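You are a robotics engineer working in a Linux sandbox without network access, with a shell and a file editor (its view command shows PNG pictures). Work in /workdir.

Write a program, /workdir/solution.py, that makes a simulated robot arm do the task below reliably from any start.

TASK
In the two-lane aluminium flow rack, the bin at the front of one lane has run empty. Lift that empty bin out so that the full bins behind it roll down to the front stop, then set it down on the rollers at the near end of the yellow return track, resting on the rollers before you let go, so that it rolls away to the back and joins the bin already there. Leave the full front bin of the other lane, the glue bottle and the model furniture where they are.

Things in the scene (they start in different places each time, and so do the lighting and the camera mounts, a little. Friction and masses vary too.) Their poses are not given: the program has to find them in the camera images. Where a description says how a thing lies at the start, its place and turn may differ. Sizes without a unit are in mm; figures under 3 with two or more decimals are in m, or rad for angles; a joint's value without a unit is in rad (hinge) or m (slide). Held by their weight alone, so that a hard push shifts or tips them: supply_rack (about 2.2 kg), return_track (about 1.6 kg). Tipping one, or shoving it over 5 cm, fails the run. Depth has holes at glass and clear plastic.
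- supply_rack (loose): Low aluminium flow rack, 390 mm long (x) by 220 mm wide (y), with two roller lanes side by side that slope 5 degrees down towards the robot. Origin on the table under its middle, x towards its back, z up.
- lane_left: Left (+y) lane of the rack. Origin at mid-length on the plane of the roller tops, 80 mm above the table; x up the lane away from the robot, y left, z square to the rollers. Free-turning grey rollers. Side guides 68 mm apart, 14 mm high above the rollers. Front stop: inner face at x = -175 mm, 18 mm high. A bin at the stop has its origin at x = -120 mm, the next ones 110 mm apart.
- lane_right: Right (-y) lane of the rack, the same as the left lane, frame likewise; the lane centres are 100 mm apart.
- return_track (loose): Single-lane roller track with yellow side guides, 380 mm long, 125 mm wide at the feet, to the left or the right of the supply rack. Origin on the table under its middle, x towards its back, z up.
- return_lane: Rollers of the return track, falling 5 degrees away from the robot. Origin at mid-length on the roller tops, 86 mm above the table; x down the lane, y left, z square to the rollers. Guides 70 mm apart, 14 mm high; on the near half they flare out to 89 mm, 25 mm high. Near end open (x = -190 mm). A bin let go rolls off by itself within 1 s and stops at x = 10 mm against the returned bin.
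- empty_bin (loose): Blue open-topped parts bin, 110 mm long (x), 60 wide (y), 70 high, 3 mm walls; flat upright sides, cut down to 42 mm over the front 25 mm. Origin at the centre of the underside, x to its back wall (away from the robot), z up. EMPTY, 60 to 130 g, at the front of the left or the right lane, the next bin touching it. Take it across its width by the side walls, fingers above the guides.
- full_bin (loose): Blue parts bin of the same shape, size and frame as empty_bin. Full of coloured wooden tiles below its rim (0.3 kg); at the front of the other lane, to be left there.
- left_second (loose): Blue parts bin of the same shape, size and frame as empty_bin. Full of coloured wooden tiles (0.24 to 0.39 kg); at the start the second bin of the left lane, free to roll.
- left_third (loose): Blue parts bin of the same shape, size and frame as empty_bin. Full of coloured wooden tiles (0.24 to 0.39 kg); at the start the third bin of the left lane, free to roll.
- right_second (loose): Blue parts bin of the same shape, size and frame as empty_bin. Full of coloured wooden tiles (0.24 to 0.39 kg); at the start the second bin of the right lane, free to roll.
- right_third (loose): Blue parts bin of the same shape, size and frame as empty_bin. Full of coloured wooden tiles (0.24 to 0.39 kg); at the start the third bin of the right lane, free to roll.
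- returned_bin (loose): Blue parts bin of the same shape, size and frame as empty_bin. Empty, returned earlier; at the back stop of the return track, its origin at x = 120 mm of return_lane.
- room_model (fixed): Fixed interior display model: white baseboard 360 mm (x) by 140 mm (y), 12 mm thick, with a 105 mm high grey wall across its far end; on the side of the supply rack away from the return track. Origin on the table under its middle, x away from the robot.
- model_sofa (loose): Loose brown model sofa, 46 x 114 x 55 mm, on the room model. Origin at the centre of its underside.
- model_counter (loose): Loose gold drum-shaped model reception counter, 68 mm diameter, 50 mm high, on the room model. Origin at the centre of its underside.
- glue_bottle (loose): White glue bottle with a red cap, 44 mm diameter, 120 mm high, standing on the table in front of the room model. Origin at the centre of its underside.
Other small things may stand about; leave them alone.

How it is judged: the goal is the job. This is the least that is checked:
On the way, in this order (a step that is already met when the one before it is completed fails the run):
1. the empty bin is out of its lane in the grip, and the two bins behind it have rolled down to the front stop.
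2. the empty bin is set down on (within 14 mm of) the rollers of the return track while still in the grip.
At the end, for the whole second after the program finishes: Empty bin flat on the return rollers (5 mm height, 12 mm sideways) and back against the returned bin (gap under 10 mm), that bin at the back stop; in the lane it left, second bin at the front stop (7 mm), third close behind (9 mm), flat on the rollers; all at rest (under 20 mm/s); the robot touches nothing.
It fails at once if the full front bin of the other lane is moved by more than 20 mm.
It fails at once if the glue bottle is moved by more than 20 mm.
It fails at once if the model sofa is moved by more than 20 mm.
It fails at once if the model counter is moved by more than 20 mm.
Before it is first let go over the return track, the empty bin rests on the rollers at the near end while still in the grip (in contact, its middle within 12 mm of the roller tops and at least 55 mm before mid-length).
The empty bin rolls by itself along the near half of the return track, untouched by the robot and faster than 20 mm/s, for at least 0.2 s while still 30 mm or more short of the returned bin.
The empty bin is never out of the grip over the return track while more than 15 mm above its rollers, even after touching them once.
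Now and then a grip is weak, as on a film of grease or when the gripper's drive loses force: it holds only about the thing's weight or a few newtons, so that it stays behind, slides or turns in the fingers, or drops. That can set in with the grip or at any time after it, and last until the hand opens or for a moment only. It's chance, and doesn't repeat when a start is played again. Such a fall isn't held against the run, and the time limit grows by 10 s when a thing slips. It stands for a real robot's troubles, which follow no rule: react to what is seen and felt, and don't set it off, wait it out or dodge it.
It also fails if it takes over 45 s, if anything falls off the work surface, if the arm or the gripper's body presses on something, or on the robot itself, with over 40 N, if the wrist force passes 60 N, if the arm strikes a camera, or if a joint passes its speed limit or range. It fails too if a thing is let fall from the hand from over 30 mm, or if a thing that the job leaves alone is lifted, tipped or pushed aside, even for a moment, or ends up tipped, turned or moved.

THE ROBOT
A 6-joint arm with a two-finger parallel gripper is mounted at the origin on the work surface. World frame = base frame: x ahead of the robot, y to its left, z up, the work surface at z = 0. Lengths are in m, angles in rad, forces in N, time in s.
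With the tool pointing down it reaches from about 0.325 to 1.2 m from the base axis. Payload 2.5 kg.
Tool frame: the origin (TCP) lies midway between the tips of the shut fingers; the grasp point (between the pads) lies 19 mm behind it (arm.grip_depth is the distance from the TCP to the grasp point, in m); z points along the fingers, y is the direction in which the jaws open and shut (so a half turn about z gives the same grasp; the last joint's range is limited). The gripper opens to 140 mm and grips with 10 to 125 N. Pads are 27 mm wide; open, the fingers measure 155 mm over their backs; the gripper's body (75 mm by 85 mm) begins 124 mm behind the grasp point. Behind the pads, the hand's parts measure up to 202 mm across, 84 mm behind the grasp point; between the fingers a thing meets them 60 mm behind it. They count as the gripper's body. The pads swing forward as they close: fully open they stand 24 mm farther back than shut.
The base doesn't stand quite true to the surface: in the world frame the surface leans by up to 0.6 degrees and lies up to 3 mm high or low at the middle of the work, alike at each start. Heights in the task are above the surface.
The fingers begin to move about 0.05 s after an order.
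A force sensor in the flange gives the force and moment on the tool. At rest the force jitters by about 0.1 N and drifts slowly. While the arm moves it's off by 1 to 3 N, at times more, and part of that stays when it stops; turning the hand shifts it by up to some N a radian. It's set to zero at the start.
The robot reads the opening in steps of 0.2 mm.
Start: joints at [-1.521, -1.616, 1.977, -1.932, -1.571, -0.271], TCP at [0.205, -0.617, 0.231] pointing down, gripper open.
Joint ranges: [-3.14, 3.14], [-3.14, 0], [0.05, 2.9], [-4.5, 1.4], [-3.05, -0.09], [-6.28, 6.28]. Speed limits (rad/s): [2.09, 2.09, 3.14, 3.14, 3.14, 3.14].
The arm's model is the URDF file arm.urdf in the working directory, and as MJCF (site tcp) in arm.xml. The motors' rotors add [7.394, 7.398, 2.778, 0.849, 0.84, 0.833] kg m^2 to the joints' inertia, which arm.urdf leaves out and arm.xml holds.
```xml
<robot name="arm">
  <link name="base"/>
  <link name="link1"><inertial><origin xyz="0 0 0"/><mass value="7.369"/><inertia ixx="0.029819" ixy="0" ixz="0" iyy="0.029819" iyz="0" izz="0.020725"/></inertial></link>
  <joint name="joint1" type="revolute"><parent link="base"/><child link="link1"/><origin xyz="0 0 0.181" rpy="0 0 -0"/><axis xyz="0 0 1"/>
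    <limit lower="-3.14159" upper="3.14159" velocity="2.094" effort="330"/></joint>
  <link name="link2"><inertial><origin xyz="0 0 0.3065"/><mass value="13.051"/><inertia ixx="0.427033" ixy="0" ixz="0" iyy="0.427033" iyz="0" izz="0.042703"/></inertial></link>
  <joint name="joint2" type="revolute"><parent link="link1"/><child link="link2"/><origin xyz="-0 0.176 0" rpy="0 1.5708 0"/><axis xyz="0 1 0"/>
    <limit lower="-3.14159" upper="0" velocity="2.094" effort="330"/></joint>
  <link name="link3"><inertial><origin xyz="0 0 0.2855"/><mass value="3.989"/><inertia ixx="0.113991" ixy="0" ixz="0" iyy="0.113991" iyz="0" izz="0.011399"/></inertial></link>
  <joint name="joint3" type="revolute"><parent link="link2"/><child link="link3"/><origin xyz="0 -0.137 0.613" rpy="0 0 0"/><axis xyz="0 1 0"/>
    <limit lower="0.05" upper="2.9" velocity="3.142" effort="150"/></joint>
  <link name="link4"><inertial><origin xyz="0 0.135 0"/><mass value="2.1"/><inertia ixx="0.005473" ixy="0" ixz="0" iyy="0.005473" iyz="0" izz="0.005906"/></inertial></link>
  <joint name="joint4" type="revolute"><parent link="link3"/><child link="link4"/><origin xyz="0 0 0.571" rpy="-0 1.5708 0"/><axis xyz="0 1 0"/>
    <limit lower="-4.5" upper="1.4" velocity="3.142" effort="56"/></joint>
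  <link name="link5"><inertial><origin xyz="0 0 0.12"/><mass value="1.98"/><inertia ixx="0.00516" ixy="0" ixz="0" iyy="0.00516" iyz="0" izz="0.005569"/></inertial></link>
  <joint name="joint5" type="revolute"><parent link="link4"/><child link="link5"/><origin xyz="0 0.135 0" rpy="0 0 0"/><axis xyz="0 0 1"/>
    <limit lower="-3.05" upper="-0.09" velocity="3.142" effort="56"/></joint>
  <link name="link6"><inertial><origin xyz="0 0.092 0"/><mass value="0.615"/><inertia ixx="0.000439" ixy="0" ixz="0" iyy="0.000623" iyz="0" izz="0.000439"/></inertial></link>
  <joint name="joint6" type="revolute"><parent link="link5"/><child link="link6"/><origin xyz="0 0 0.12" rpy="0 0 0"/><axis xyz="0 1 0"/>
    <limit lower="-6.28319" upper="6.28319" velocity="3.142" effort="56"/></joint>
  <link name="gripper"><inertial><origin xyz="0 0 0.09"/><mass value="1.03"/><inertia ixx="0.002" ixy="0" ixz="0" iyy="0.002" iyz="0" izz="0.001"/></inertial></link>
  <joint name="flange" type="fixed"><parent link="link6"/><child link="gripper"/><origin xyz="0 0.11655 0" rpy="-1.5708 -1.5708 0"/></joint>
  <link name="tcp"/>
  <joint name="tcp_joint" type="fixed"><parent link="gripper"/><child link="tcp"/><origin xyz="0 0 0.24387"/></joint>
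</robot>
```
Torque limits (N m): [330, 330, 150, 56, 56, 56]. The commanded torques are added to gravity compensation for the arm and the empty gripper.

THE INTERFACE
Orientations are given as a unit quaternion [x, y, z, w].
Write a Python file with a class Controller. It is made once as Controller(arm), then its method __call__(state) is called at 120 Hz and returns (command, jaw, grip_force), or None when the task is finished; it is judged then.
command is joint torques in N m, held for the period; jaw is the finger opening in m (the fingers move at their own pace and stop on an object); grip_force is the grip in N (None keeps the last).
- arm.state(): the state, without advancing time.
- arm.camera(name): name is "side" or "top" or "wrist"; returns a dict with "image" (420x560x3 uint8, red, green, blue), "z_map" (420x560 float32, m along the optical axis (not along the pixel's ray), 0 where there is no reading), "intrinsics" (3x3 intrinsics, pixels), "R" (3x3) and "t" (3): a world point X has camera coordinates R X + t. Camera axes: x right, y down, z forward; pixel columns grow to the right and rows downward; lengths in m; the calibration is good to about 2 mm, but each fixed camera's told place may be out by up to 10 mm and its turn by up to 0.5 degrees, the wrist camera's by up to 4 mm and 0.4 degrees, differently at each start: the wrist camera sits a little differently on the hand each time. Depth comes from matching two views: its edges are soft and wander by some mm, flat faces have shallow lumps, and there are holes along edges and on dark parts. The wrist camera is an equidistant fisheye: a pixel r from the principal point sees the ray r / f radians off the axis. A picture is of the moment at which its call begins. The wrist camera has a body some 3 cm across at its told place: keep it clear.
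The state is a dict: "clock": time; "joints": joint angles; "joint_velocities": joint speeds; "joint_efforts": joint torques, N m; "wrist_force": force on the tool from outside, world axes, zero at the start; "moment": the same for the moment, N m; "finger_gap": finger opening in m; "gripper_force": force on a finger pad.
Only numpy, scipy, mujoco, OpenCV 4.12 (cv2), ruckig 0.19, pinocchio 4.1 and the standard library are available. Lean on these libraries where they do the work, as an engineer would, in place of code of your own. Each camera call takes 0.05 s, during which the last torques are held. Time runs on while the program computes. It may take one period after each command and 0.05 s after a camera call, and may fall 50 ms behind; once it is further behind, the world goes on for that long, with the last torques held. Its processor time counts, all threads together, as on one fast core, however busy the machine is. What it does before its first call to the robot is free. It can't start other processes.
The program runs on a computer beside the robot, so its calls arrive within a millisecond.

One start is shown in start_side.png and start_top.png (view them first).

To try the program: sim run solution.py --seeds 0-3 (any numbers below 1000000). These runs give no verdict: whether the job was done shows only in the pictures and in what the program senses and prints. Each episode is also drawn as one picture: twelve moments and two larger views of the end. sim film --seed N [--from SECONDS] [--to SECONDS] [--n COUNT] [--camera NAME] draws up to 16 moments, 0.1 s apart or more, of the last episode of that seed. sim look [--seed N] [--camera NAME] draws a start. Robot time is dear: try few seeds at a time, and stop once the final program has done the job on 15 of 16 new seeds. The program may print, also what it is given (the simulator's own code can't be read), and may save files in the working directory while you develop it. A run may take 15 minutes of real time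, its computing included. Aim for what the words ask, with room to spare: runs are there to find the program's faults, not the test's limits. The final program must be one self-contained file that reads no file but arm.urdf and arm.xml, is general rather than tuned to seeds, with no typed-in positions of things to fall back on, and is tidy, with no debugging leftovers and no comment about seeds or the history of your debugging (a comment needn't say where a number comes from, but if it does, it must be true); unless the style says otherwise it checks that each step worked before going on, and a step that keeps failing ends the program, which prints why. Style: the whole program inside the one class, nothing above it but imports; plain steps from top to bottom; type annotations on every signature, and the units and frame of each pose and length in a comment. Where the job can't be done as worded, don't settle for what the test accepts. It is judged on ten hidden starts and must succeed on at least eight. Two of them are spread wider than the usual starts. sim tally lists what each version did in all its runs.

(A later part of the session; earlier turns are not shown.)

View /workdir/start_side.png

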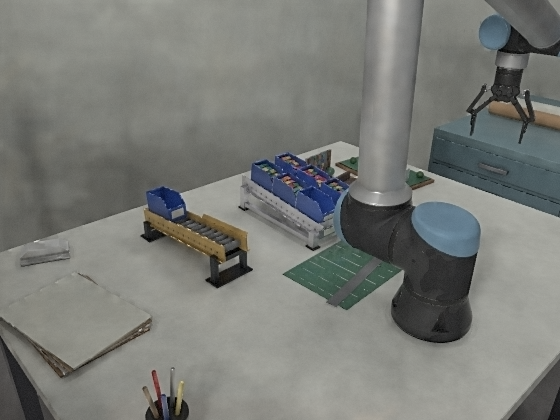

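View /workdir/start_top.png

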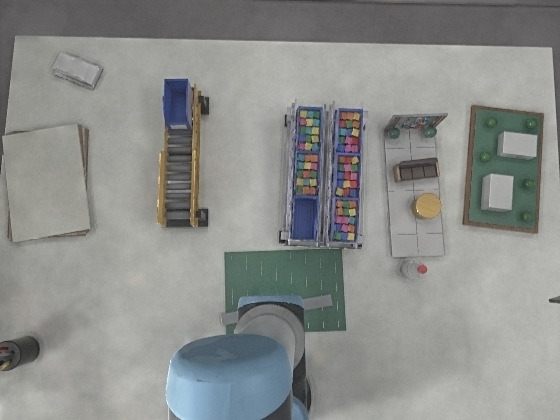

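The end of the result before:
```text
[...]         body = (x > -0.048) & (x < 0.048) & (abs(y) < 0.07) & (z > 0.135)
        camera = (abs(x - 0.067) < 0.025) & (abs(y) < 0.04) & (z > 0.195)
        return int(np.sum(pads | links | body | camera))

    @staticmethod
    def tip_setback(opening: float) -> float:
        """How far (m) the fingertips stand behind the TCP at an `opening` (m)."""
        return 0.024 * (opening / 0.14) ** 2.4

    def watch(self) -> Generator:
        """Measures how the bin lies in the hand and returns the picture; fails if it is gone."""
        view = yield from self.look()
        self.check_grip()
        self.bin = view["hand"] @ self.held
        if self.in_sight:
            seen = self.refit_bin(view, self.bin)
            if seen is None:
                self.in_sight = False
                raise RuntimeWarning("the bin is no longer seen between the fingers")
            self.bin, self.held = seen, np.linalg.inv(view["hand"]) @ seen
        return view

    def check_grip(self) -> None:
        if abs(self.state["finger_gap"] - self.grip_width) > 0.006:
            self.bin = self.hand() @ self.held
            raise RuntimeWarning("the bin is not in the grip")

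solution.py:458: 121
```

```bash
cd /workdir; python lg.py 18272 14.9 16.5 3; sim film --seed 8 --from 14.6 --to 17 --n 8 --camera side
```

View /workdir/pics/film_27_8.png

```text
max err mrad [0.98 0.45 0.65 1.   0.33 4.09] cpu ms [ 0.36  0.72 90.39]
14.908 0.04 [481.58  91.81 192.75] [ 5.51  1.59 -0.02] 86.0 0.0
14.933 0.04 [481.74  91.86 190.74] [5.71 1.88 0.36] 86.0 0.0
14.958 0.03 [481.9   91.9  188.72] [5.93 1.79 0.78] 86.0 0.0
14.983 0.03 [482.05  91.95 186.71] [5.84 1.91 0.55] 86.0 0.0
15.008 0.02 [482.22  92.   184.72] [5.43 1.45 1.16] 86.0 0.0
15.033 0.01 [482.4   92.04 182.74] [5.87 1.85 0.98] 86.0 0.0
15.058 0.04 [482.59  92.08 180.76] [5.72 2.01 0.83] 86.0 0.0
15.083 0.02 [482.75  92.13 178.76] [6.29 1.31 1.05] 86.0 0.0
15.108 0.03 [482.9   92.18 176.75] [5.99 2.21 0.35] 86.0 0.0
15.133 0.02 [483.08  92.24 174.75] [5.99 2.12 0.79] 86.0 0.0
15.158 0.03 [483.23  92.27 172.81] [6.17 2.1  0.05] 86.0 0.0
15.183 0.03 [483.37  92.32 171.11] [ 6.13  1.69 -1.03] 86.0 0.0
15.208 0.04 [483.46  92.35 169.79] [ 6.24  1.96 -1.25] 86.0 0.0
15.233 0.03 [483.56  92.36 168.99] [ 6.21  1.75 -0.47] 86.0 0.0
15.258 0.03 [483.62  92.35 168.63] [6.43 1.93 0.18] 86.0 0.0
15.283 0.05 [483.65  92.36 168.52] [6.52 2.08 0.56] 86.0 0.0
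15.308 0.08 [483.66  92.34 168.52] [5.94 1.96 0.86] 86.0 0.0
15.333 0.08 [483.64  92.35 168.48] [5.71 1.89 0.7 ] 86.0 0.0
15.358 0.08 [483.63  92.35 168.47] [6.15 1.89 0.69] 86.0 0.0
15.383 0.08 [483.62  92.35 168.46] [6.2  2.13 0.25] 81.9 0.0
15.408 0.08 [483.63  92.35 168.47] [6.3  2.1  0.18] 76.0 0.0
15.433 0.07 [483.62  92.36 168.46] [6.08 2.3  0.63] 69.8 0.0
15.458 0.04 [483.61  92.34 168.46] [6.17 1.7  0.29] 63.6 0.0
15.483 0.20 [483.77  92.32 168.66] [2.79 2.86 9.56] 59.5 23.8
15.508 0.31 [483.86  92.3  168.75] [5.64 2.09 2.1 ] 59.3 25.2
15.533 0.29 [483.85  92.29 168.74] [5.8  2.39 4.03] 59.3 25.4
15.608 0.30 [483.86  92.27 168.75] [5.91 2.16 2.11] 59.3 25.3
15.633 0.21 [483.78  92.28 168.78] [6.42 2.07 0.23] 59.3 25.1
15.658 0.05 [483.6   92.33 168.99] [ 5.64  3.16 -0.58] 59.3 26.1
15.683 0.13 [483.39  92.35 169.63] [ 6.29  2.37 -2.8 ] 59.3 25.9
15.708 0.23 [483.19  92.37 170.79] [ 6.49  1.26 -1.76] 59.3 25.8
15.733 0.24 [483.05  92.38 172.35] [ 5.93  1.82 -1.71] 59.7 14.4
15.758 0.23 [482.91  92.38 174.11] [ 6.42  1.42 -1.41] 59.9 8.0
15.783 0.18 [482.81  92.36 175.91] [ 6.45  1.08 -0.29] 59.9 6.7
15.808 0.16 [482.69  92.34 177.55] [6.12 1.57 0.34] 59.9 6.1
15.833 0.19 [482.56  92.32 178.84] [6.01 1.47 0.18] 59.0 34.4
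15.858 0.16 [482.51  92.31 179.71] [6.68 1.38 0.13] 59.0 34.4
15.883 0.17 [482.47  92.31 180.12] [ 6.21  1.61 -0.37] 59.0 34.4
15.908 0.19 [482.44  92.33 180.24] [ 6.39  2.06 -1.11] 59.0 34.4
15.933 0.17 [482.45  92.32 180.28] [ 6.27  2.07 -1.26] 59.0 34.4
16.008 0.29 [482.33  92.34 180.2 ] [ 6.01  1.79 -1.99] 59.0 34.4
16.033 0.22 [482.41  92.33 180.18] [ 6.31  1.76 -0.6 ] 59.0 34.4
16.058 0.13 [482.52  92.31 179.89] [ 6.26  1.63 -0.27] 59.0 34.4
16.083 0.07 [482.61  92.3  179.35] [ 6.34  1.23 -1.22] 59.0 34.4
16.108 0.05 [482.69  92.29 178.74] [ 6.04  1.76 -0.93] 59.0 34.4
16.133 0.02 [482.77  92.28 178.13] [ 5.89  1.52 -1.03] 59.0 34.4
16.158 0.04 [482.85  92.28 177.54] [4.99 1.51 1.68] 59.0 34.7
16.183 0.18 [482.99  92.28 177.11] [5.43 1.81 2.83] 59.0 35.0
16.208 0.36 [483.15  92.28 177.26] [5.36 1.57 3.38] 59.0 34.8
16.233 0.40 [483.2   92.27 177.29] [5.54 1.13 2.26] 59.0 34.7
16.258 0.35 [483.18  92.25 177.26] [5.31 1.01 1.49] 59.9 10.4
16.283 0.20 [483.06  92.27 177.12] [5.55 1.52 0.05] 64.8 0.0
16.308 0.12 [482.96  92.28 177.  ] [5.55 1.74 0.15] 70.9 0.0
16.333 0.06 [482.89  92.3  176.92] [5.92 1.83 0.45] 77.1 0.0
16.358 0.05 [482.85  92.3  176.86] [5.82 1.72 0.33] 83.4 0.0
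16.383 0.08 [482.83  92.3  176.84] [5.83 1.7  0.45] 85.5 0.0
16.408 0.10 [482.8   92.3  176.87] [ 5.62  1.76 -0.57] 86.0 0.0
16.433 0.10 [482.77  92.31 177.23] [ 5.74  2.02 -1.76] 86.0 0.0
16.458 0.09 [482.68  92.28 178.22] [ 5.89  2.7  -2.47] 86.0 0.0
16.483 0.08 [482.52  92.23 180.16] [ 6.15  2.61 -3.72] 86.0 0.0
picture: /workdir/pics/part_1_8.png
```

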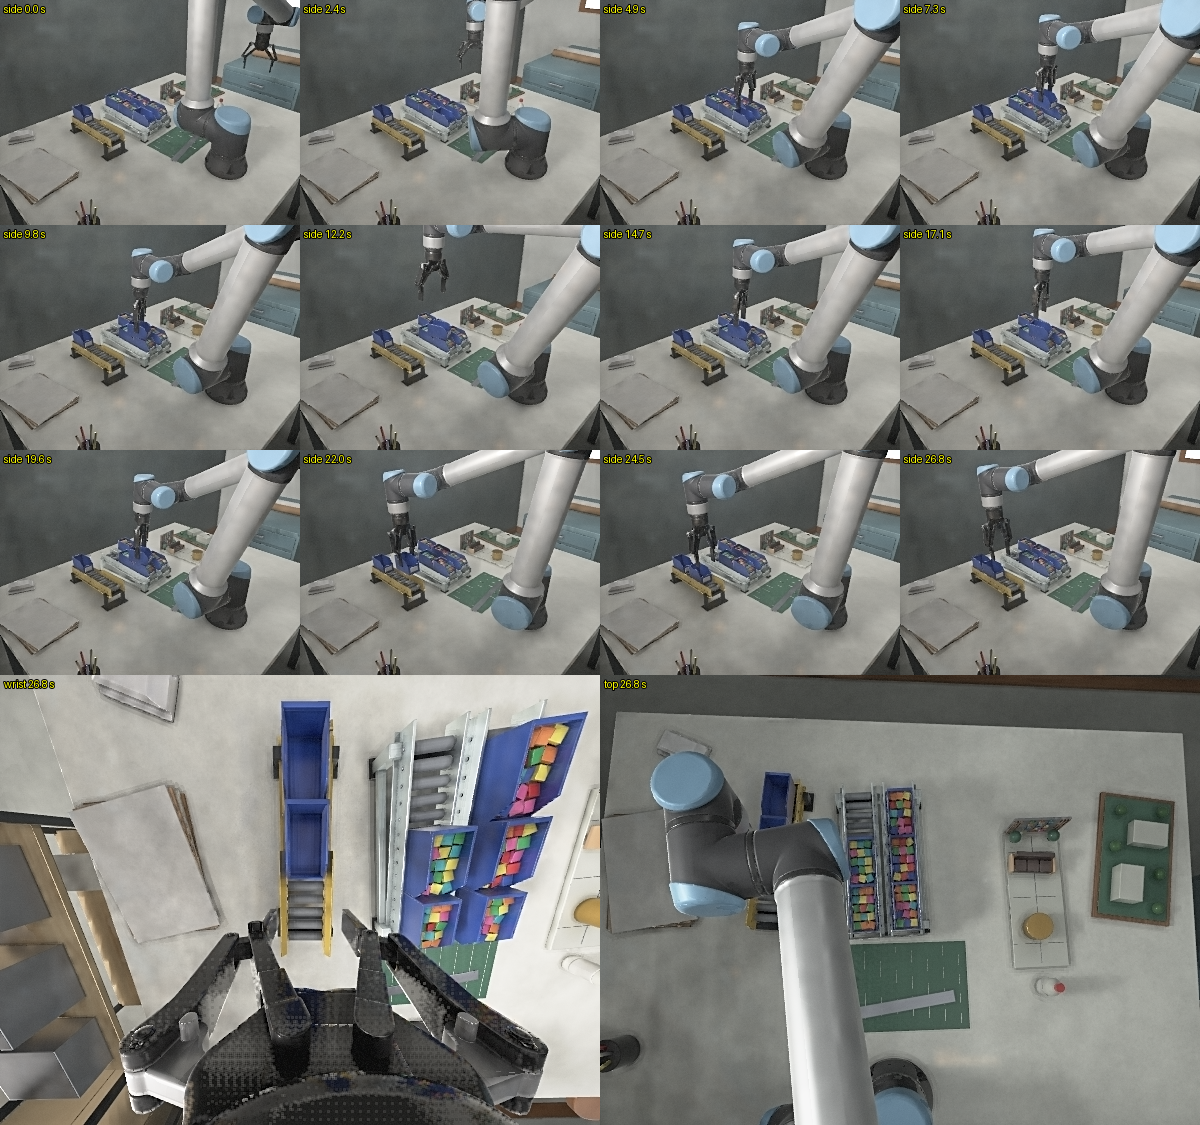

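```bash
cd /workdir; python - <<'E'
s=open('solution.py').read()
def rep(a,b,n=1):
    global s
    assert s.count(a)==n,(s.count(a),a); s=s.replace(a,b)
def cut(a,b,new):
    global s
    i=s.index(a); j=s.index(b,i); s=s[:i]+new+s[j:]
rep("# N: ample for the bin, yet it slides before a knock can overload the wrist","# N")
rep("0.030, 0.070])\n","0.030, 0.070])  # m, bin frame\n")
rep("Finds the emptied lane and the return track, to about 20 mm, with the top camera.","Finds the lane with the empty bin and the return track, roughly, with the top camera.")
rep('''    def job(self) -> Generator:
''','''    def job(self) -> Generator:
        """Measures the scene, then takes the bin from wherever it is until it has been returned."""
''')
rep("surroundings = yield from self.find_bin()\n","surroundings = yield from self.find_bin()  # m, world\n")
rep("(1.0, 0.5, 0.03))]\n","(1.0, 0.5, 0.03))]  # m, world\n")
rep('''        rows_of_bins = [(0, 0, 0.19, 0.11, -1), (0, 0.05, 0.165, 0.03, 2), (0, -0.05, 0.165, 0.03, 2)]
        rack, score = yield from self.match_plan([(points[(height > 0.10) & (height < 0.19)], rows_of_bins)])
''','''        rows = [(0, 0, 0.19, 0.11, -1), (0, 0.05, 0.165, 0.03, 2), (0, -0.05, 0.165, 0.03, 2)]  # m, rack frame
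        rack, score = yield from self.match_plan([(points[(height > 0.10) & (height < 0.19)], rows)])  # m, world
''')
rep("for y in (0.05, -0.05)]\n","for y in (0.05, -0.05)]  # m, world\n")
rep('''        track, score = yield from self.match_plan([
            (points[beside & view["yellow"]], [(0, 0.042, 0.19, 0.01, 1), (0, -0.042, 0.19, 0.01, 1)]),
            (points[beside & view["blue"]], [(0.12, 0, 0.055, 0.03, 1)])])
''','''        guides = [(0, 0.042, 0.19, 0.01, 1), (0, -0.042, 0.19, 0.01, 1)]  # m, return_track frame
        returned_bin = [(0.12, 0, 0.055, 0.03, 1)]  # m, return_track frame
        track, score = yield from self.match_plan([(points[beside & view["yellow"]], guides),
                                                   (points[beside & view["blue"]], returned_bin)])  # m, world
''')
rep('view["eye"], self.track, 0.02)\n','view["eye"], self.track, 0.02)  # m, world\n')
rep("(0.2, 0.05, 0.03))]\n","(0.2, 0.05, 0.03))]  # m, world\n")
rep("        self.jaw = 0.086\n","        self.jaw = 0.086  # m\n")
rep('''            view = yield from self.look()
            seen = self.refit_bin(view, self.bin)
            if seen is not None:
                self.lane''','''            seen = self.refit_bin((yield from self.look()), self.bin)  # m, world
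            if seen is not None:
                self.lane''')
rep("seen = self.refit_bin(views[0], self.bin)\n","seen = self.refit_bin(views[0], self.bin)  # m, world\n")
rep("self.choose_grasp(surroundings)\n","self.choose_grasp(surroundings)  # m, world\n")
rep("0.06) / grasp[2, 2])\n","0.06) / grasp[2, 2])  # m, world\n")
rep("# pose, hand frame","# m, hand frame",2)
cut('    def lift(','        speed, limit =','''    def lift(self, surroundings: np.ndarray) -> Generator:
        """Lifts the bin square to the lane, clear of the `surroundings` (m, world) and the base."""
        if self.fallen:
            yield from self.travel(self.way_out(surroundings) @ self.hand(), speed=0.1)
        rise = max(self.missing_height(self.bin), 0.01)  # m
''')
cut("            lookout = self.lane","                yield from self.carry(lookout",'''            hand, lookout = self.hand(), self.lane @ self.pose(x=self.FRONT_X)  # m, world
            lookout[2, 3] = hand[2, 3]
            if np.linalg.norm(lookout[:3, 3] - hand[:3, 3]) > 0.03 or lookout[:3, 0] @ hand[:3, 0] < 0.99:
''')
cut('    def carry_to_track(','        self.check_upright()\n        yield from self.carry(above','''    def carry_to_track(self) -> Generator:
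        """Carries the bin level to the near end of the track and down to just above the guides."""
        if self.missing_height(self.bin) > 0.01:
            yield from self.carry(self.raised(self.bin, self.missing_height(self.bin)), speed=0.1)
        above = self.track @ self.pose(x=self.SET_DOWN_X, z=0.032)  # m, world
        yield from self.carry(self.raised(above, self.missing_height(above)))
''')
rep("goal = self.track @ self.pose(x=self.SET_DOWN_X)\n","goal = self.track @ self.pose(x=self.SET_DOWN_X)  # m, world\n")
rep("# pose of the bin in its goal frame","# m, the bin in its goal's frame")
rep("self.pose(x=self.PARKED_X)\n","self.pose(x=self.PARKED_X)  # m, world\n")
rep("# pose of the bin in the previous picture","# m, world: the bin in the previous picture")
rep("self.look()), parked)\n","self.look()), parked)  # m, world\n")
rep("before = self.trail[0]\n","before = self.trail[0]  # m, world\n")
rep('''        hand = self.hand()
        hand[2, 3] = max''','''        hand = self.hand()  # m, world
        hand[2, 3] = max''')
cut("        goal = self.free_spot(turn)","        yield from self.carry(self.pose(z=self.CLEAR",'''        goal, here = self.free_spot(turn), self.hand() @ self.held  # m, world
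        yield from self.carry(self.raised(here, self.missing_height(here)))
''')
rep("(0.43, 0.49, 0.55)])\n","(0.43, 0.49, 0.55)])  # m, world\n")
rep("self.pose(x=self.SET_DOWN_X))\n","self.pose(x=self.SET_DOWN_X))  # m, world\n")
rep("else 0.0, pitch=turn)\n","else 0.0, pitch=turn)  # m, world\n")
rep("goal = hand @ self.held\n","goal = hand @ self.held  # m, world\n")
rep("self.fit_tumbled_bin(views[-1])\n","self.fit_tumbled_bin(views[-1])  # m, world\n")
rep("best, best_score = None, 0.45\n","best, best_score = None, 0.45  # `best` and `guess` are poses: m, world\n")
rep("pitch=min(4 * short, 0.6))\n","pitch=min(4 * short, 0.6))  # m, world\n")
cut('    def choose_grasp(','    def reachable(','''    def choose_grasp(self, points: np.ndarray) -> tuple[np.ndarray, float, float]:
        """The first grasp clear of `points` (m, world): hand pose, width gripped (m), opening (m)."""
        points = points[self.inside(points, self.bin, (-0.2,) * 3, (0.2,) * 3)
                        & ~self.inside(points, self.bin, self.BIN_LOW - 0.006, self.BIN_HIGH + 0.006)]
        points = points[points[:, 2] > self.table_z + 0.008][::2]
        for grasp, width in self.grasps():
            tips = (grasp @ self.pose(z=self.tip_setback(width)))[2, 3] - 0.014 * abs(grasp[2, 0])  # m, world z
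            for opening in (width + 0.026, width + 0.016):  # m
                if (tips > self.table_z + 0.008 and self.reachable(grasp, width, opening)
                        and self.count_in_hand(points, grasp, width, opening) < 12):
                    return grasp, width, opening
        raise RuntimeWarning("there is no room for the fingers round the bin")

    def grasps(self) -> Iterator[tuple[np.ndarray, float]]:
        """Hand poses on the bin, best first, each with the width gripped (m).

        The bin is taken by its side walls; other grasps serve only to stand a fallen one up.
        """
        surface = self.bin_shape[0] @ self.bin[:3, :3].T + self.bin[:3, 3]  # m, world
        # Bin axis between the pads, the bin's width there (m), how far the TCP goes below the bin's
        # top (m), and the places to grip (m, bin frame).
        by_sides = (1, 0.060, 0.042, [(x, 0, 0.03) for x in (0.004, -0.015, 0.025)])
        by_ends = (0, 0.110, 0.056, [(0, 0, 0.026)])
        by_rim = (2, 0.070, 0.042, [(0.01, 0, 0.035)])
        kinds = (by_sides, by_ends, by_rim) if self.bin[2, 2] > -0.5 else (by_ends, by_sides, by_rim)
        for (axis, width, depth, places), sign in product(kinds, (1, -1)):
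            across = sign * self.bin[:3, axis]  # world axes, as are `forward` and `up`
            if abs(across[2]) > 0.64:
                continue
            forward = np.cross(across, (0, 0, 1)) / np.hypot(*across[:2])
            up = np.cross(forward, across)
            pitch = np.arctan2(self.bin[:3, 2] @ forward, self.bin[:3, 2] @ up)  # rad, lines the hand up with the bin
            leans = (np.clip(pitch, -self.MAX_TILT, self.MAX_TILT), 0.0, 0.38, -0.38, 0.7, -0.7)  # rad
            for lean, place in product(leans, places):
                grasp = self.bin @ self.pose(*place)  # m, world
                grasp[:3, :3] = np.c_[forward, across, up]
                grasp = grasp @ self.pose(pitch=lean)
                x, _, z = self.local(surface, grasp).T  # m, hand frame
                yield grasp @ self.pose(z=z[np.abs(x) < 0.02].max() - depth), width

''')
rep("import Generator","import Generator, Iterator")
rep("# pose of link 1","# m, world: link 1")
rep("body = (x > -0.048) & (x < 0.048) &","body = (abs(x) < 0.048) &")
rep('''            seen = self.refit_bin(view, self.bin)
            if seen is None:
                self.in_sight''','''            seen = self.refit_bin(view, self.bin)  # m, world
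            if seen is None:
                self.in_sight''')
rep('''    def check_grip(self) -> None:
''','''    def check_grip(self) -> None:
        """Checks that the bin still holds the fingers apart."""
''')
rep('''    def stop(self) -> Generator:
''','''    def stop(self) -> Generator:
        """Brakes the hand to a standstill."""
''')
rep('''    def pause(self, duration: float) -> Generator:
''','''    def pause(self, duration: float) -> Generator:
        """Lets `duration` (s) pass."""
''')
rep('''    def in_range(self, q: np.ndarray) -> bool:
''','''    def in_range(self, q: np.ndarray) -> bool:
        """Whether the joint angles `q` (rad) keep clear of the ends of their ranges."""
''')
rep('''    def moving(self) -> bool:
''','''    def moving(self) -> bool:
        """Whether the hand is still on its way along the path."""
''')
rep('''    @staticmethod
    def differ(''','''    def missing_height(self, pose: np.ndarray) -> float:
        """How far (m) a bin at `pose` must rise to pass over the bins in the rack."""
        return max(self.table_z + self.CLEAR_HEIGHT - self.lowest(pose), 0.0)

    @staticmethod
    def differ(''')
rep("best, best_score = np.eye(4), -np.inf\n","best, best_score = np.eye(4), -np.inf  # `best` is a pose: m, world\n")
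rep("        pose = guess\n        for scale","        pose = guess  # m, world\n        for scale")
rep("            pose = guess\n            for reach","            pose = guess  # m, world\n            for reach")
rep("tool, q = pin" if "tool, q = pin" in s else "tool = pin.SE3(hand * [1, -1, -1, 1])\n","tool = pin.SE3(hand * [1, -1, -1, 1])  # m, world\n")
open('solution.py','w').write(s)
E
awk 'length>120{print NR": "length}' solution.py; sed -n '/    def carry(/,$p' solution.py
export OMP_NUM_THREADS=1 OPENBLAS_NUM_THREADS=1; python mock.py slip 300-323 | grep  "^==\|Giving\| of 24\|Error"; python mock.py place 20-27 | grep  "^==\|Giving\| of 8\|Error"
```

```text
    def carry(self, goal: np.ndarray, speed: float = 0.35) -> Generator:
        """Brings the held bin to the pose `goal` at up to `speed` (m/s), making up for any sliding."""
        self.force_level = np.array(self.state["wrist_force"])
        planned = self.held  # m, hand frame
        self.start_move(goal @ np.linalg.inv(planned), speed)
        while self.moving():
            next_look = self.state["clock"] + 0.1  # s
            while self.moving() and self.state["clock"] < next_look:
                yield
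                self.check_grip()
                if self.contact_force() > 12.0:
                    raise RuntimeWarning("the bin or the hand touched something on the way")
            yield from self.watch()
            if self.differ(planned, self.held):
                print(f"At {self.state['clock']:.1f} s: the bin has shifted in the fingers; making up for it.")
                planned = self.held
                self.start_move(goal @ np.linalg.inv(planned), speed, in_step=False)

    def lower(self, goal: np.ndarray, beyond: float) -> Generator:
        """Lowers the bin gently to the pose `goal` and at most `beyond` (m) past it.

        Returns whether it met support: it pushed back, or slid up between weak fingers.
        """
        yield from self.move(self.pose(z=beyond + 0.002) @ goal @ np.linalg.inv(self.held), speed=0.06, limit=6.0)
        yield from self.watch()
        before = self.bin[2, 3] - self.hand()[2, 3]  # m, world z of the bin relative to the TCP
        free = yield from self.move(self.pose(z=-beyond) @ goal @ np.linalg.inv(self.held), speed=0.015, limit=3.0)
        if not free:
            yield from self.move(self.pose(z=-0.0006) @ self.hand(), speed=0.01, limit=6.0)
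        yield from self.watch()
        return not free or self.bin[2, 3] - self.hand()[2, 3] > before + 0.001

    def wait_for_jaw(self) -> Generator:
        """Waits until the fingers have reached their opening or stopped on something."""
        yield from self.pause(0.0 if abs(self.state["finger_gap"] - self.jaw) < 0.001 else 0.1)
        while abs(self.state["finger_gap"] - self.jaw) > 0.001:
            gap = self.state["finger_gap"]  # m
            yield from self.pause(0.04)
            if abs(self.state["finger_gap"] - gap) < 0.0005:
                return

    # ------------------------------------------------------------------ seeing

    def look(self, name: str = "wrist") -> Generator:
        """Takes a picture with the named camera and returns it, developed."""
        self.hold = self.PERIOD + self.EXPOSURE
        yield
        view = dict(self.arm.camera(name), hand=self.hand())
        self.hold = self.PERIOD
        self.state = self.arm.state()
        return self.develop(view, name)

    def develop(self, view: dict, name: str) -> dict:
        """Adds the camera's place and the depth points (both m, world), and masks for the points."""
        depth = view["z_map"]  # m, along the optical axis
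        if name not in self.rays:
            rows, columns = np.indices(depth.shape)
            rays = np.dstack([columns, rows, np.ones_like(rows)]) @ np.linalg.inv(view["intrinsics"]).T
            if name == "wrist":
                angle = np.maximum(np.linalg.norm(rays[..., :2], axis=2, keepdims=True), 1e-9)  # rad
                rays[..., :2] *= np.tan(angle) / angle
            self.rays[name] = rays
        valid = depth > 0
        view["eye"] = -view["R"].T @ view["t"] + view["hand"][:3, :3] @ self.camera_shift
        view["points"] = (self.rays[name][valid] * depth[valid][:, None]) @ view["R"] + view["eye"]
        view["nearest"] = valid * cv2.erode(np.where(valid, depth, np.float32(9)), np.ones((3, 3)))  # m, firmer edges
        sample = view["image"][::6, ::6].reshape(-1, 3) + 1.0
        tint = np.median(sample / sample.mean(axis=1, keepdims=True), axis=0)  # most of the picture is grey
        hsv = cv2.cvtColor(cv2.transform(view["image"], np.diag(tint.min() / tint)), cv2.COLOR_RGB2HSV)
        view["blue_image"] = cv2.inRange(hsv, (105, 42, 15), (130, 255, 255)) > 0
        view["blue"] = view["blue_image"][valid]
        view["yellow"] = cv2.inRange(hsv, (15, 55, 35), (34, 255, 255))[valid] > 0
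        near = np.zeros(depth.shape, np.uint8)
        near[valid] = self.local(view["points"], view["hand"])[:, 2] > 0
        view["own_hand"] = cv2.dilate(near, np.ones((9, 9)))[valid] > 0
        return view

    def match_plan(self, layers: list[tuple[np.ndarray, list[tuple]]]) -> Generator:
        """Slides and turns a floor plan over points (m, world); returns its best pose and score.

        Each layer is a set of points and the boxes that score them: centre x, y and half length,
        half width (m, plan frame), and weight. A score of 1 means that every box is full.
        """
        cell = 0.005  # m
        xs, ys = np.arange(0.1, 1.1, cell), np.arange(-0.8, 0.8, cell)  # m, world
        maps = [np.float32(np.histogram2d(p[:, 0], p[:, 1], (xs, ys))[0] > 0) for p, _ in layers]
        dx, dy = (np.indices((91, 91)) - 45) * cell  # m, world axes
        best, best_score = np.eye(4), -np.inf  # `best` is a pose: m, world
        for yaw in np.radians(np.arange(-45, 46, 1.5)):
            u, v = dx * np.cos(yaw) + dy * np.sin(yaw), dy * np.cos(yaw) - dx * np.sin(yaw)  # m, plan frame
            score, full = 0, 0
            for occupied, (_, boxes) in zip(maps, layers):
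                plan = np.float32(sum(w * ((abs(u - x) < a) & (abs(v - y) < b)) for x, y, a, b, w in boxes))
                score = score + cv2.filter2D(occupied, -1, plan, borderType=cv2.BORDER_CONSTANT)
                full += plan[plan > 0].sum()
            i, j = np.unravel_index(score.argmax(), score.shape)
            if score[i, j] / full > best_score:
                best = self.pose(xs[i] + cell / 2, ys[j] + cell / 2, yaw=yaw)
                best_score = score[i, j] / full
            yield
        return best, best_score

    def fit(self, shape: tuple[np.ndarray, np.ndarray], points: np.ndarray, eye: np.ndarray,
            guess: np.ndarray, reach: float, count: int = 700) -> tuple[np.ndarray, float]:
        """Robust point-to-plane fit of a shape to at most `count` points seen from `eye` (m, world).

        `reach` (m) is how far out the pose `guess` may be. Returns the fitted pose and the share
        of the points that lie on the shape.
        """
        if len(points) < 30:
            return guess, 0.0
        points = points[np.linspace(0, len(points) - 1, min(count, len(points))).astype(int)]
        surface, normals = shape  # m, shape frame
        facing = np.einsum("ij,ij->i", self.local(eye, guess) - surface, normals) > 0
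        surface, normals = surface[facing], normals[facing]
        tree = cKDTree(surface, balanced_tree=False)
        damping = np.diag([1.0] * 3 + [0.003] * 3) * len(points) * 0.002
        pose = guess  # m, world
        for scale in np.r_[np.geomspace(reach, 0.003, 10), 0.003, 0.003]:  # m
            seen = self.local(points, pose)  # m, shape frame
            distance, nearest = tree.query(seen)
            offset = seen - surface[nearest]
            off_shape = distance > 0.004  # such points pull the shape straight towards them
            direction = np.where(off_shape[:, None], offset / np.maximum(distance, 1e-9)[:, None], normals[nearest])
            residual = np.einsum("ij,ij->i", offset, direction)
            weight = 1 / (1 + (residual / scale) ** 2) ** 2
            jacobian = np.c_[direction, np.cross(seen, direction)]
            step = np.linalg.solve(jacobian.T * weight @ jacobian + damping, jacobian.T @ (weight * residual))
            pose = pose @ pin.exp6(step).homogeneous
        return pose, 1 - off_shape.mean()

    def refit_bin(self, view: dict, guess: np.ndarray) -> np.ndarray | None:
        """The pose of an empty bin near the pose `guess`, or None if the picture shows none."""
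        blue = view["points"][view["blue"]]  # m, world
        for reaches in ((0.01,), (0.03, 0.01)):  # m
            pose = guess  # m, world
            for reach in reaches:
                near = blue[self.inside(blue, pose, self.BIN_LOW - reach, self.BIN_HIGH + reach)]
                pose, explained = self.fit(self.bin_shape, near, view["eye"], pose, reach)
            seen, seen_through = self.bin_match(view, pose)
            if explained > 0.6 and seen > 0.6 and seen_through < 0.07:
                return pose
        return None

    def bin_match(self, view: dict, pose: np.ndarray) -> tuple[float, float]:
        """Shares of a bin's faces at `pose` that the wrist picture bears out, and that it sees through.

        A face is borne out by a reading on it, or by blue in front of it: the bin hides parts of itself.
        """
        surface, normals = self.bin_shape  # m, bin frame
        sight = surface @ pose[:3, :3].T + pose[:3, 3] - view["eye"]  # m, world axes
        facing = -np.einsum("ij,ij->i", sight, normals @ pose[:3, :3].T) / np.linalg.norm(sight, axis=1)
        sight, weight = sight[facing > 0] @ view["R"].T, facing[facing > 0]  # m, camera frame
        pixels = cv2.fisheye.projectPoints(sight[None], np.zeros(3), np.zeros(3), view["intrinsics"], np.zeros(4))[0]
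        depth = view["nearest"]  # m, along the optical axis
        columns, rows = np.clip(np.rint(pixels[0]).astype(int), 0, np.array(depth.shape[::-1]) - 1).T
        behind = depth[rows, columns] - sight[:, 2]  # m by which the reading lies behind the face
        seen = (np.abs(behind) < 0.005) | ((behind < 0) & view["blue_image"][rows, columns])
        return np.average(seen, weights=weight), np.average(behind > 0.01, weights=weight)

    def note_queue(self, view: dict) -> None:
        """Notes whether the picture shows the last full bin in its new place, bare rollers behind."""
        points = self.local(view["points"], self.lane)  # m, lane frame
        x, _, z = points[self.inside(points, np.eye(4), (-0.02, -0.02, -0.1), (0.2, 0.02, 0.08))].T
        if np.sum(z > 0.055) > 50 and np.sum((x > 0.06) & (z < 0.01)) > 20:
            tail = np.percentile(x[z > 0.055], 99)  # m, x in the lane frame
            self.queue_advanced = tail < self.FRONT_X + 0.165 + 0.007

    # ------------------------------------------------------------------ moving

    def pause(self, duration: float) -> Generator:
        """Lets `duration` (s) pass."""
        end = self.state["clock"] + duration  # s
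        while self.state["clock"] < end:
            yield

    def travel(self, goal: np.ndarray, speed: float = 0.35) -> Generator:
        """Moves the hand through free space to the pose `goal` at up to `speed` (m/s)."""
        if not (yield from self.move(goal, speed)):
            raise RuntimeWarning("the hand touched something on the way")

    def move(self, goal: np.ndarray, speed: float = 0.35, limit: float = 20.0) -> Generator:
        """Moves the hand to the pose `goal` at up to `speed` (m/s).

        Stops and returns False if the wrist force changes by more than `limit` (N).
        """
        self.force_level = np.array(self.state["wrist_force"])
        self.start_move(goal, speed)
        while self.moving():
            yield
            if self.contact_force() > limit:
                yield from self.stop()
                return False
        return True

    def contact_force(self) -> float:
        """The sudden part of the wrist force (N)."""
        return np.linalg.norm(self.state["wrist_force"] - self.force_level)

    def start_move(self, goal: np.ndarray, speed: float = 0.35, in_step: bool = True) -> None:
        """Sets the hand off towards the pose `goal` at up to `speed` (m/s), within the joint limits.

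        The path is planned in cylindrical coordinates, so that long moves arc round the base. If not
        `in_step`, each coordinate gets there as soon as it can.
        """
        x, y, z = goal[:3, 3]  # m, world
        target = np.r_[np.hypot(x, y), np.arctan2(y, x), z, Rotation.from_matrix(goal[:3, :3]).as_euler("ZYX")]
        last = target if self.path is None else self.on_path(self.path, np.inf)[0]
        yaw = np.unwrap([last[3], target[3]])[1]  # rad, world: the shorter way round
        if abs(yaw - target[1]) < 4.5:
            target[3] = yaw
        linear = np.array([1, 2 / (last[0] + target[0]), 1])  # turns m into the first three coordinates
        briskness = 2.0 if self.held is None and speed > 0.2 else 1.0  # for the empty hand in free space
        request = ruckig.InputParameter(6)
        request.target_position = target
        request.max_acceleration = briskness * np.r_[1.2 * linear, 4.0, 4.0, 4.0]  # m/s^2, rad/s^2
        request.max_jerk = briskness * np.r_[10.0 * linear, 30.0, 30.0, 30.0]  # m/s^3, rad/s^3
        request.synchronization = ruckig.Synchronization.Phase if in_step else ruckig.Synchronization.No
        for pace in (1.0, 0.8, 0.6, 0.45, 0.3):
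            request.max_velocity = pace * np.r_[speed * linear, 2.2, 1.3, 1.3]  # m/s, rad/s
            path = self.plan(request)
            if self.within_limits(path):
                self.path, self.path_start = path, self.state["clock"]
                return
        raise RuntimeWarning("the arm cannot make the next move")

    def stop(self) -> Generator:
        """Brakes the hand to a standstill."""
        request = ruckig.InputParameter(6)
        request.control_interface = ruckig.ControlInterface.Velocity
        request.max_acceleration = [3.0, 7.0, 3.0, 10.0, 10.0, 10.0]  # m/s^2, rad/s^2
        request.max_jerk = [100.0, 230.0, 100.0, 300.0, 300.0, 300.0]  # m/s^3, rad/s^3
        self.path, self.path_start = self.plan(request), self.state["clock"]
        while self.moving():
            yield

    def plan(self, request: ruckig.InputParameter) -> ruckig.Trajectory:
        """A path for the hand that carries on smoothly from the present one."""
        if self.path is None:
            request.current_position = request.target_position
        else:
            request.current_position, request.current_velocity, request.current_acceleration = self.on_path(
                self.path, self.state["clock"] - self.path_start)
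        path = ruckig.Trajectory(6)
        ruckig.Ruckig(6).calculate(request, path)
        return path

    def within_limits(self, path: ruckig.Trajectory) -> bool:
        """Whether the joints stay in range and well under their speed limits along a path."""
        q, step = self.q, max(path.duration, 0.1) / 20  # rad, s
        for time in np.arange(21) * step:
            previous, q = q, self.joints_for(self.pose_on(path, time), q)
            too_fast = time > 0 and np.any(np.abs(q - previous) / step > 0.75 * self.model.velocityLimit)
            if too_fast or not self.in_range(q):
                return False
        return True

    def in_range(self, q: np.ndarray) -> bool:
        """Whether the joint angles `q` (rad) keep clear of the ends of their ranges."""
        return bool(np.all((q > self.model.lowerPositionLimit + 0.05) & (q < self.model.upperPositionLimit - 0.05)))

    @staticmethod
    def on_path(path: ruckig.Trajectory, time: float) -> tuple[list[float], list[float], list[float]]:
        """The hand's coordinates (m and rad, world) and their two rates, `time` (s) into a path."""
        if time >= path.duration:
            return path.at_time(path.duration)[0], [0.0] * 6, [0.0] * 6
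        return path.at_time(time)

    def pose_on(self, path: ruckig.Trajectory, time: float) -> np.ndarray:
        """The hand's pose `time` (s) into a path."""
        radius, bearing, *rest = self.on_path(path, time)[0]  # m, rad, world
        return self.pose(radius * np.cos(bearing), radius * np.sin(bearing), *rest)

    def moving(self) -> bool:
        """Whether the hand is still on its way along the path."""
        return self.state["clock"] < self.path_start + self.path.duration

    def servo(self) -> np.ndarray:
        """Computed-torque control along the path; returns joint torques (N m)."""
        state = self.arm.state()
        times = state["clock"] - self.path_start + np.array([0, 0.5, 1]) * self.hold  # s
        now, middle, end = (self.joints_for(self.pose_on(self.path, t), self.q) for t in times)  # rad
        self.q = now
        speed = (4 * middle - 3 * now - end) / self.hold  # rad/s
        acceleration = 4 * (now - 2 * middle + end) / self.hold ** 2  # rad/s^2
        error = now - state["joints"]  # rad
        self.error_sum += error * self.PERIOD
        bandwidth = 30.0 if self.hold == self.PERIOD else 10.0  # rad/s
        acceleration += bandwidth ** 2 * error + 1.8 * bandwidth * (speed - state["joint_velocities"])
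        acceleration += 5000.0 * self.error_sum
        return pin.rnea(self.model, self.data, state["joints"], speed, acceleration).copy()

    def hand(self) -> np.ndarray:
        """The measured pose of the hand."""
        pin.framesForwardKinematics(self.model, self.data, self.state["joints"])
        return self.data.oMf[self.tcp].homogeneous * [1, -1, -1, 1]

    def joints_for(self, hand: np.ndarray, q: np.ndarray) -> np.ndarray:
        """Joint angles (rad) for a hand pose, found from the nearby angles `q`."""
        tool = pin.SE3(hand * [1, -1, -1, 1])  # m, world
        for _ in range(4):
            pin.framesForwardKinematics(self.model, self.data, q)
            error = pin.log6(self.data.oMf[self.tcp].actInv(tool)).vector
            q = q + np.linalg.solve(pin.computeFrameJacobian(self.model, self.data, q, self.tcp), error)
        return q

    # ------------------------------------------------------------------ geometry

    @staticmethod
    def pose(x: float = 0.0, y: float = 0.0, z: float = 0.0,
             yaw: float = 0.0, pitch: float = 0.0, roll: float = 0.0) -> np.ndarray:
        """A pose from a shift (m) and turns (rad) about z, the new y and the new x."""
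        return pin.SE3(pin.rpy.rpyToMatrix(roll, pitch, yaw), np.array([x, y, z], float)).homogeneous

    def raised(self, pose: np.ndarray, rise: float) -> np.ndarray:
        """A pose shifted by `rise` (m) square to the supply lane's rollers."""
        return self.pose(*(rise * self.lane[:3, 2])) @ pose

    def lowest(self, pose: np.ndarray) -> float:
        """World z (m) of the lowest point of a bin at `pose`."""
        return (self.bin_shape[0] @ pose[2, :3]).min() + pose[2, 3]

    def missing_height(self, pose: np.ndarray) -> float:
        """How far (m) a bin at `pose` must rise to pass over the bins in the rack."""
        return max(self.table_z + self.CLEAR_HEIGHT - self.lowest(pose), 0.0)

    @staticmethod
    def differ(first: np.ndarray, second: np.ndarray) -> bool:
        """Whether two poses are over 3 mm or 0.05 rad apart."""
        turn = np.linalg.norm(pin.log3(first[:3, :3].T @ second[:3, :3]))  # rad
        return np.linalg.norm(first[:3, 3] - second[:3, 3]) > 0.003 or turn > 0.05

    @staticmethod
    def local(points: np.ndarray, frame: np.ndarray) -> np.ndarray:
        """Points (m) expressed in the frame whose pose is `frame`."""
        return (points - frame[:3, 3]) @ frame[:3, :3]

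    def inside(self, points: np.ndarray, frame: np.ndarray, low: Any, high: Any) -> np.ndarray:
        """Which points lie in the box with corners `low` and `high` (m, in `frame`)."""
        points = self.local(points, frame)
        return np.all((points > low) & (points < high), axis=1)

    @staticmethod
    def faces(rectangles: list[tuple]) -> tuple[np.ndarray, np.ndarray]:
        """Points (m) and normals on rectangles, each given by two corners (mm) and its normal."""
        points, normals = [], []
        for low, high, normal in rectangles:
            axes = [np.linspace(a, b, int(np.ceil((b - a) / 3)) + 1) for a, b in zip(low, high)]  # mm
            points.append(np.stack(np.meshgrid(*axes), -1).reshape(-1, 3) / 1000)
            normals.append(np.tile(np.array(normal, float), (len(points[-1]), 1)))
        return np.vstack(points), np.vstack(normals)

    def bin_surface(self) -> tuple[np.ndarray, np.ndarray]:
        """Points (m) and normals on the inside, outside and rim of a bin, in the bin frame."""
        rectangles = [((-52, -27, 3), (52, 27, 3), (0, 0, 1)), ((-55, -30, 0), (55, 30, 0), (0, 0, -1)),
                      ((-55, -30, 0), (-55, 30, 42), (-1, 0, 0)), ((-52, -27, 3), (-52, 27, 42), (1, 0, 0)),
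                      ((55, -30, 0), (55, 30, 70), (1, 0, 0)), ((52, -27, 3), (52, 27, 70), (-1, 0, 0)),
                      ((48, -27, 70), (54, 27, 70), (0, 0, 1))]  # mm, bin frame
        for side in (1, -1):
            rectangles += [((-55, 30 * side, 0), (55, 30 * side, 70), (0, side, 0)),
                           ((-52, 27 * side, 3), (52, 27 * side, 70), (0, -side, 0))]
        points, normals = self.faces(rectangles)
        below_cut = points[:, 2] <= np.interp(points[:, 0], (-0.055, -0.030), (0.0421, 0.0701))
        return points[below_cut], normals[below_cut]

    def guide_surface(self) -> tuple[np.ndarray, np.ndarray]:
        """Points (m) and normals on the return track's guides, in the track frame."""
        rectangles = []  # mm, track frame
        for side in (1, -1):
            rectangles += [((-190, 35 * side, -5), (190, 35 * side, 14), (0, -side, 0)),
                           ((0, 37 * side, 14), (190, 37 * side, 14), (0, 0, 1))]
            for y, z in np.linspace((35, 14), (44.5, 25), 6):
                rectangles.append(((-190, y * side, z), (0, y * side, z), (0, -0.757 * side, 0.654)))
        return self.faces(rectangles)
== 300 [1.75, 99.0, 3.0, 1.0] OK t=11.4 peak=11 spd=0.36 other=0.3 hits=[] end=
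== 301 [4.59, 99.0, 0.5, 0.0] OK t=11.8 peak=12 spd=0.35 other=0.3 hits=[] end=
== 302 [0.15, 99.0, 3.0, 1.0] OK t=13.3 peak=5 spd=0.48 other=0.3 hits=[] end=
== 303 [2.55, 0.15, 1.1, 0.0] OK t=11.9 peak=9 spd=0.38 other=0.3 hits=[] end=
== 304 [3.3, 0.15, 0.5, 1.0] OK t=25.3 peak=17 spd=0.74 other=0.3 hits=[] end=
== 305 [1.12, 0.15, 3.0, 0.0] OK t=11.1 peak=10 spd=0.37 other=0.3 hits=[] end=
== 306 [4.98, 0.15, 3.0, 0.0] OK t=12.9 peak=8 spd=0.64 other=0.3 hits=[] end=
== 307 [0.44, 0.15, 0.5, 1.0] OK t=13.0 peak=10 spd=0.53 other=0.3 hits=[] end=
== 308 [3.66, 99.0, 1.1, 1.0] OK t=13.5 peak=7 spd=0.49 other=0.3 hits=[] end=
== 309 [4.38, 0.15, 0.5, 1.0] OK t=12.3 peak=9 spd=0.49 other=0.3 hits=[] end=
== 310 [0.72, 99.0, 3.0, 0.0] OK t=11.0 peak=7 spd=0.37 other=0.3 hits=[] end=
== 311 [0.87, 99.0, 3.0, 0.0] OK t=11.9 peak=8 spd=0.40 other=0.3 hits=[] end=
== 312 [3.62, 99.0, 1.1, 0.0] OK t=10.8 peak=4 spd=0.36 other=0.3 hits=[] end=
== 313 [0.94, 99.0, 0.5, 1.0] OK t=19.7 peak=8 spd=0.68 other=0.3 hits=[] end=
== 314 [1.67, 99.0, 0.5, 1.0] OK t=45.9 peak=16 spd=0.74 other=0.3 hits=[] end=
== 315 [1.35, 99.0, 3.0, 1.0] OK t=12.6 peak=6 spd=0.57 other=0.3 hits=[] end=
== 316 [3.75, 99.0, 1.1, 1.0] OK t=11.4 peak=8 spd=0.36 other=0.3 hits=[] end=
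== 317 [2.58, 99.0, 1.1, 0.0] OK t=11.0 peak=15 spd=0.36 other=0.3 hits=[] end=
== 318 [2.73, 99.0, 0.5, 1.0] OK t=19.5 peak=12 spd=0.37 other=0.3 hits=[] end=
== 319 [4.63, 99.0, 0.9, 1.0] OK t=12.5 peak=7 spd=0.58 other=0.3 hits=[] end=
== 320 [0.51, 99.0, 1.1, 1.0] OK t=17.5 peak=11 spd=0.36 other=0.3 hits=[] end=
== 321 [1.34, 0.15, 1.1, 0.0] OK t=11.3 peak=9 spd=0.36 other=0.3 hits=[] end=
== 322 [4.45, 0.15, 3.0, 0.0] OK t=11.5 peak=10 spd=0.41 other=0.3 hits=[] end=
== 323 [2.46, 0.15, 3.0, 0.0] OK t=12.4 peak=9 spd=0.46 other=0.3 hits=[] end=
24 of 24
== 20 up OK t=33.2 peak=17 spd=0.72 other=0.3 hits=[] end=
== 21 side OK t=36.2 peak=13 spd=0.75 other=0.3 hits=[] end=
== 22 down OK t=48.2 peak=17 spd=0.75 other=0.3 hits=[] end=
== 23 end OK t=34.1 peak=11 spd=0.75 other=0.3 hits=[] end=
== 24 up OK t=20.3 peak=17 spd=0.47 other=0.3 hits=[] end=
== 25 side OK t=34.3 peak=11 spd=0.77 other=0.3 hits=[] end=
== 26 down OK t=49.9 peak=10 spd=0.74 other=0.3 hits=[] end=
== 27 end OK t=33.6 peak=10 spd=0.75 other=0.3 hits=[] end=
8 of 8
```

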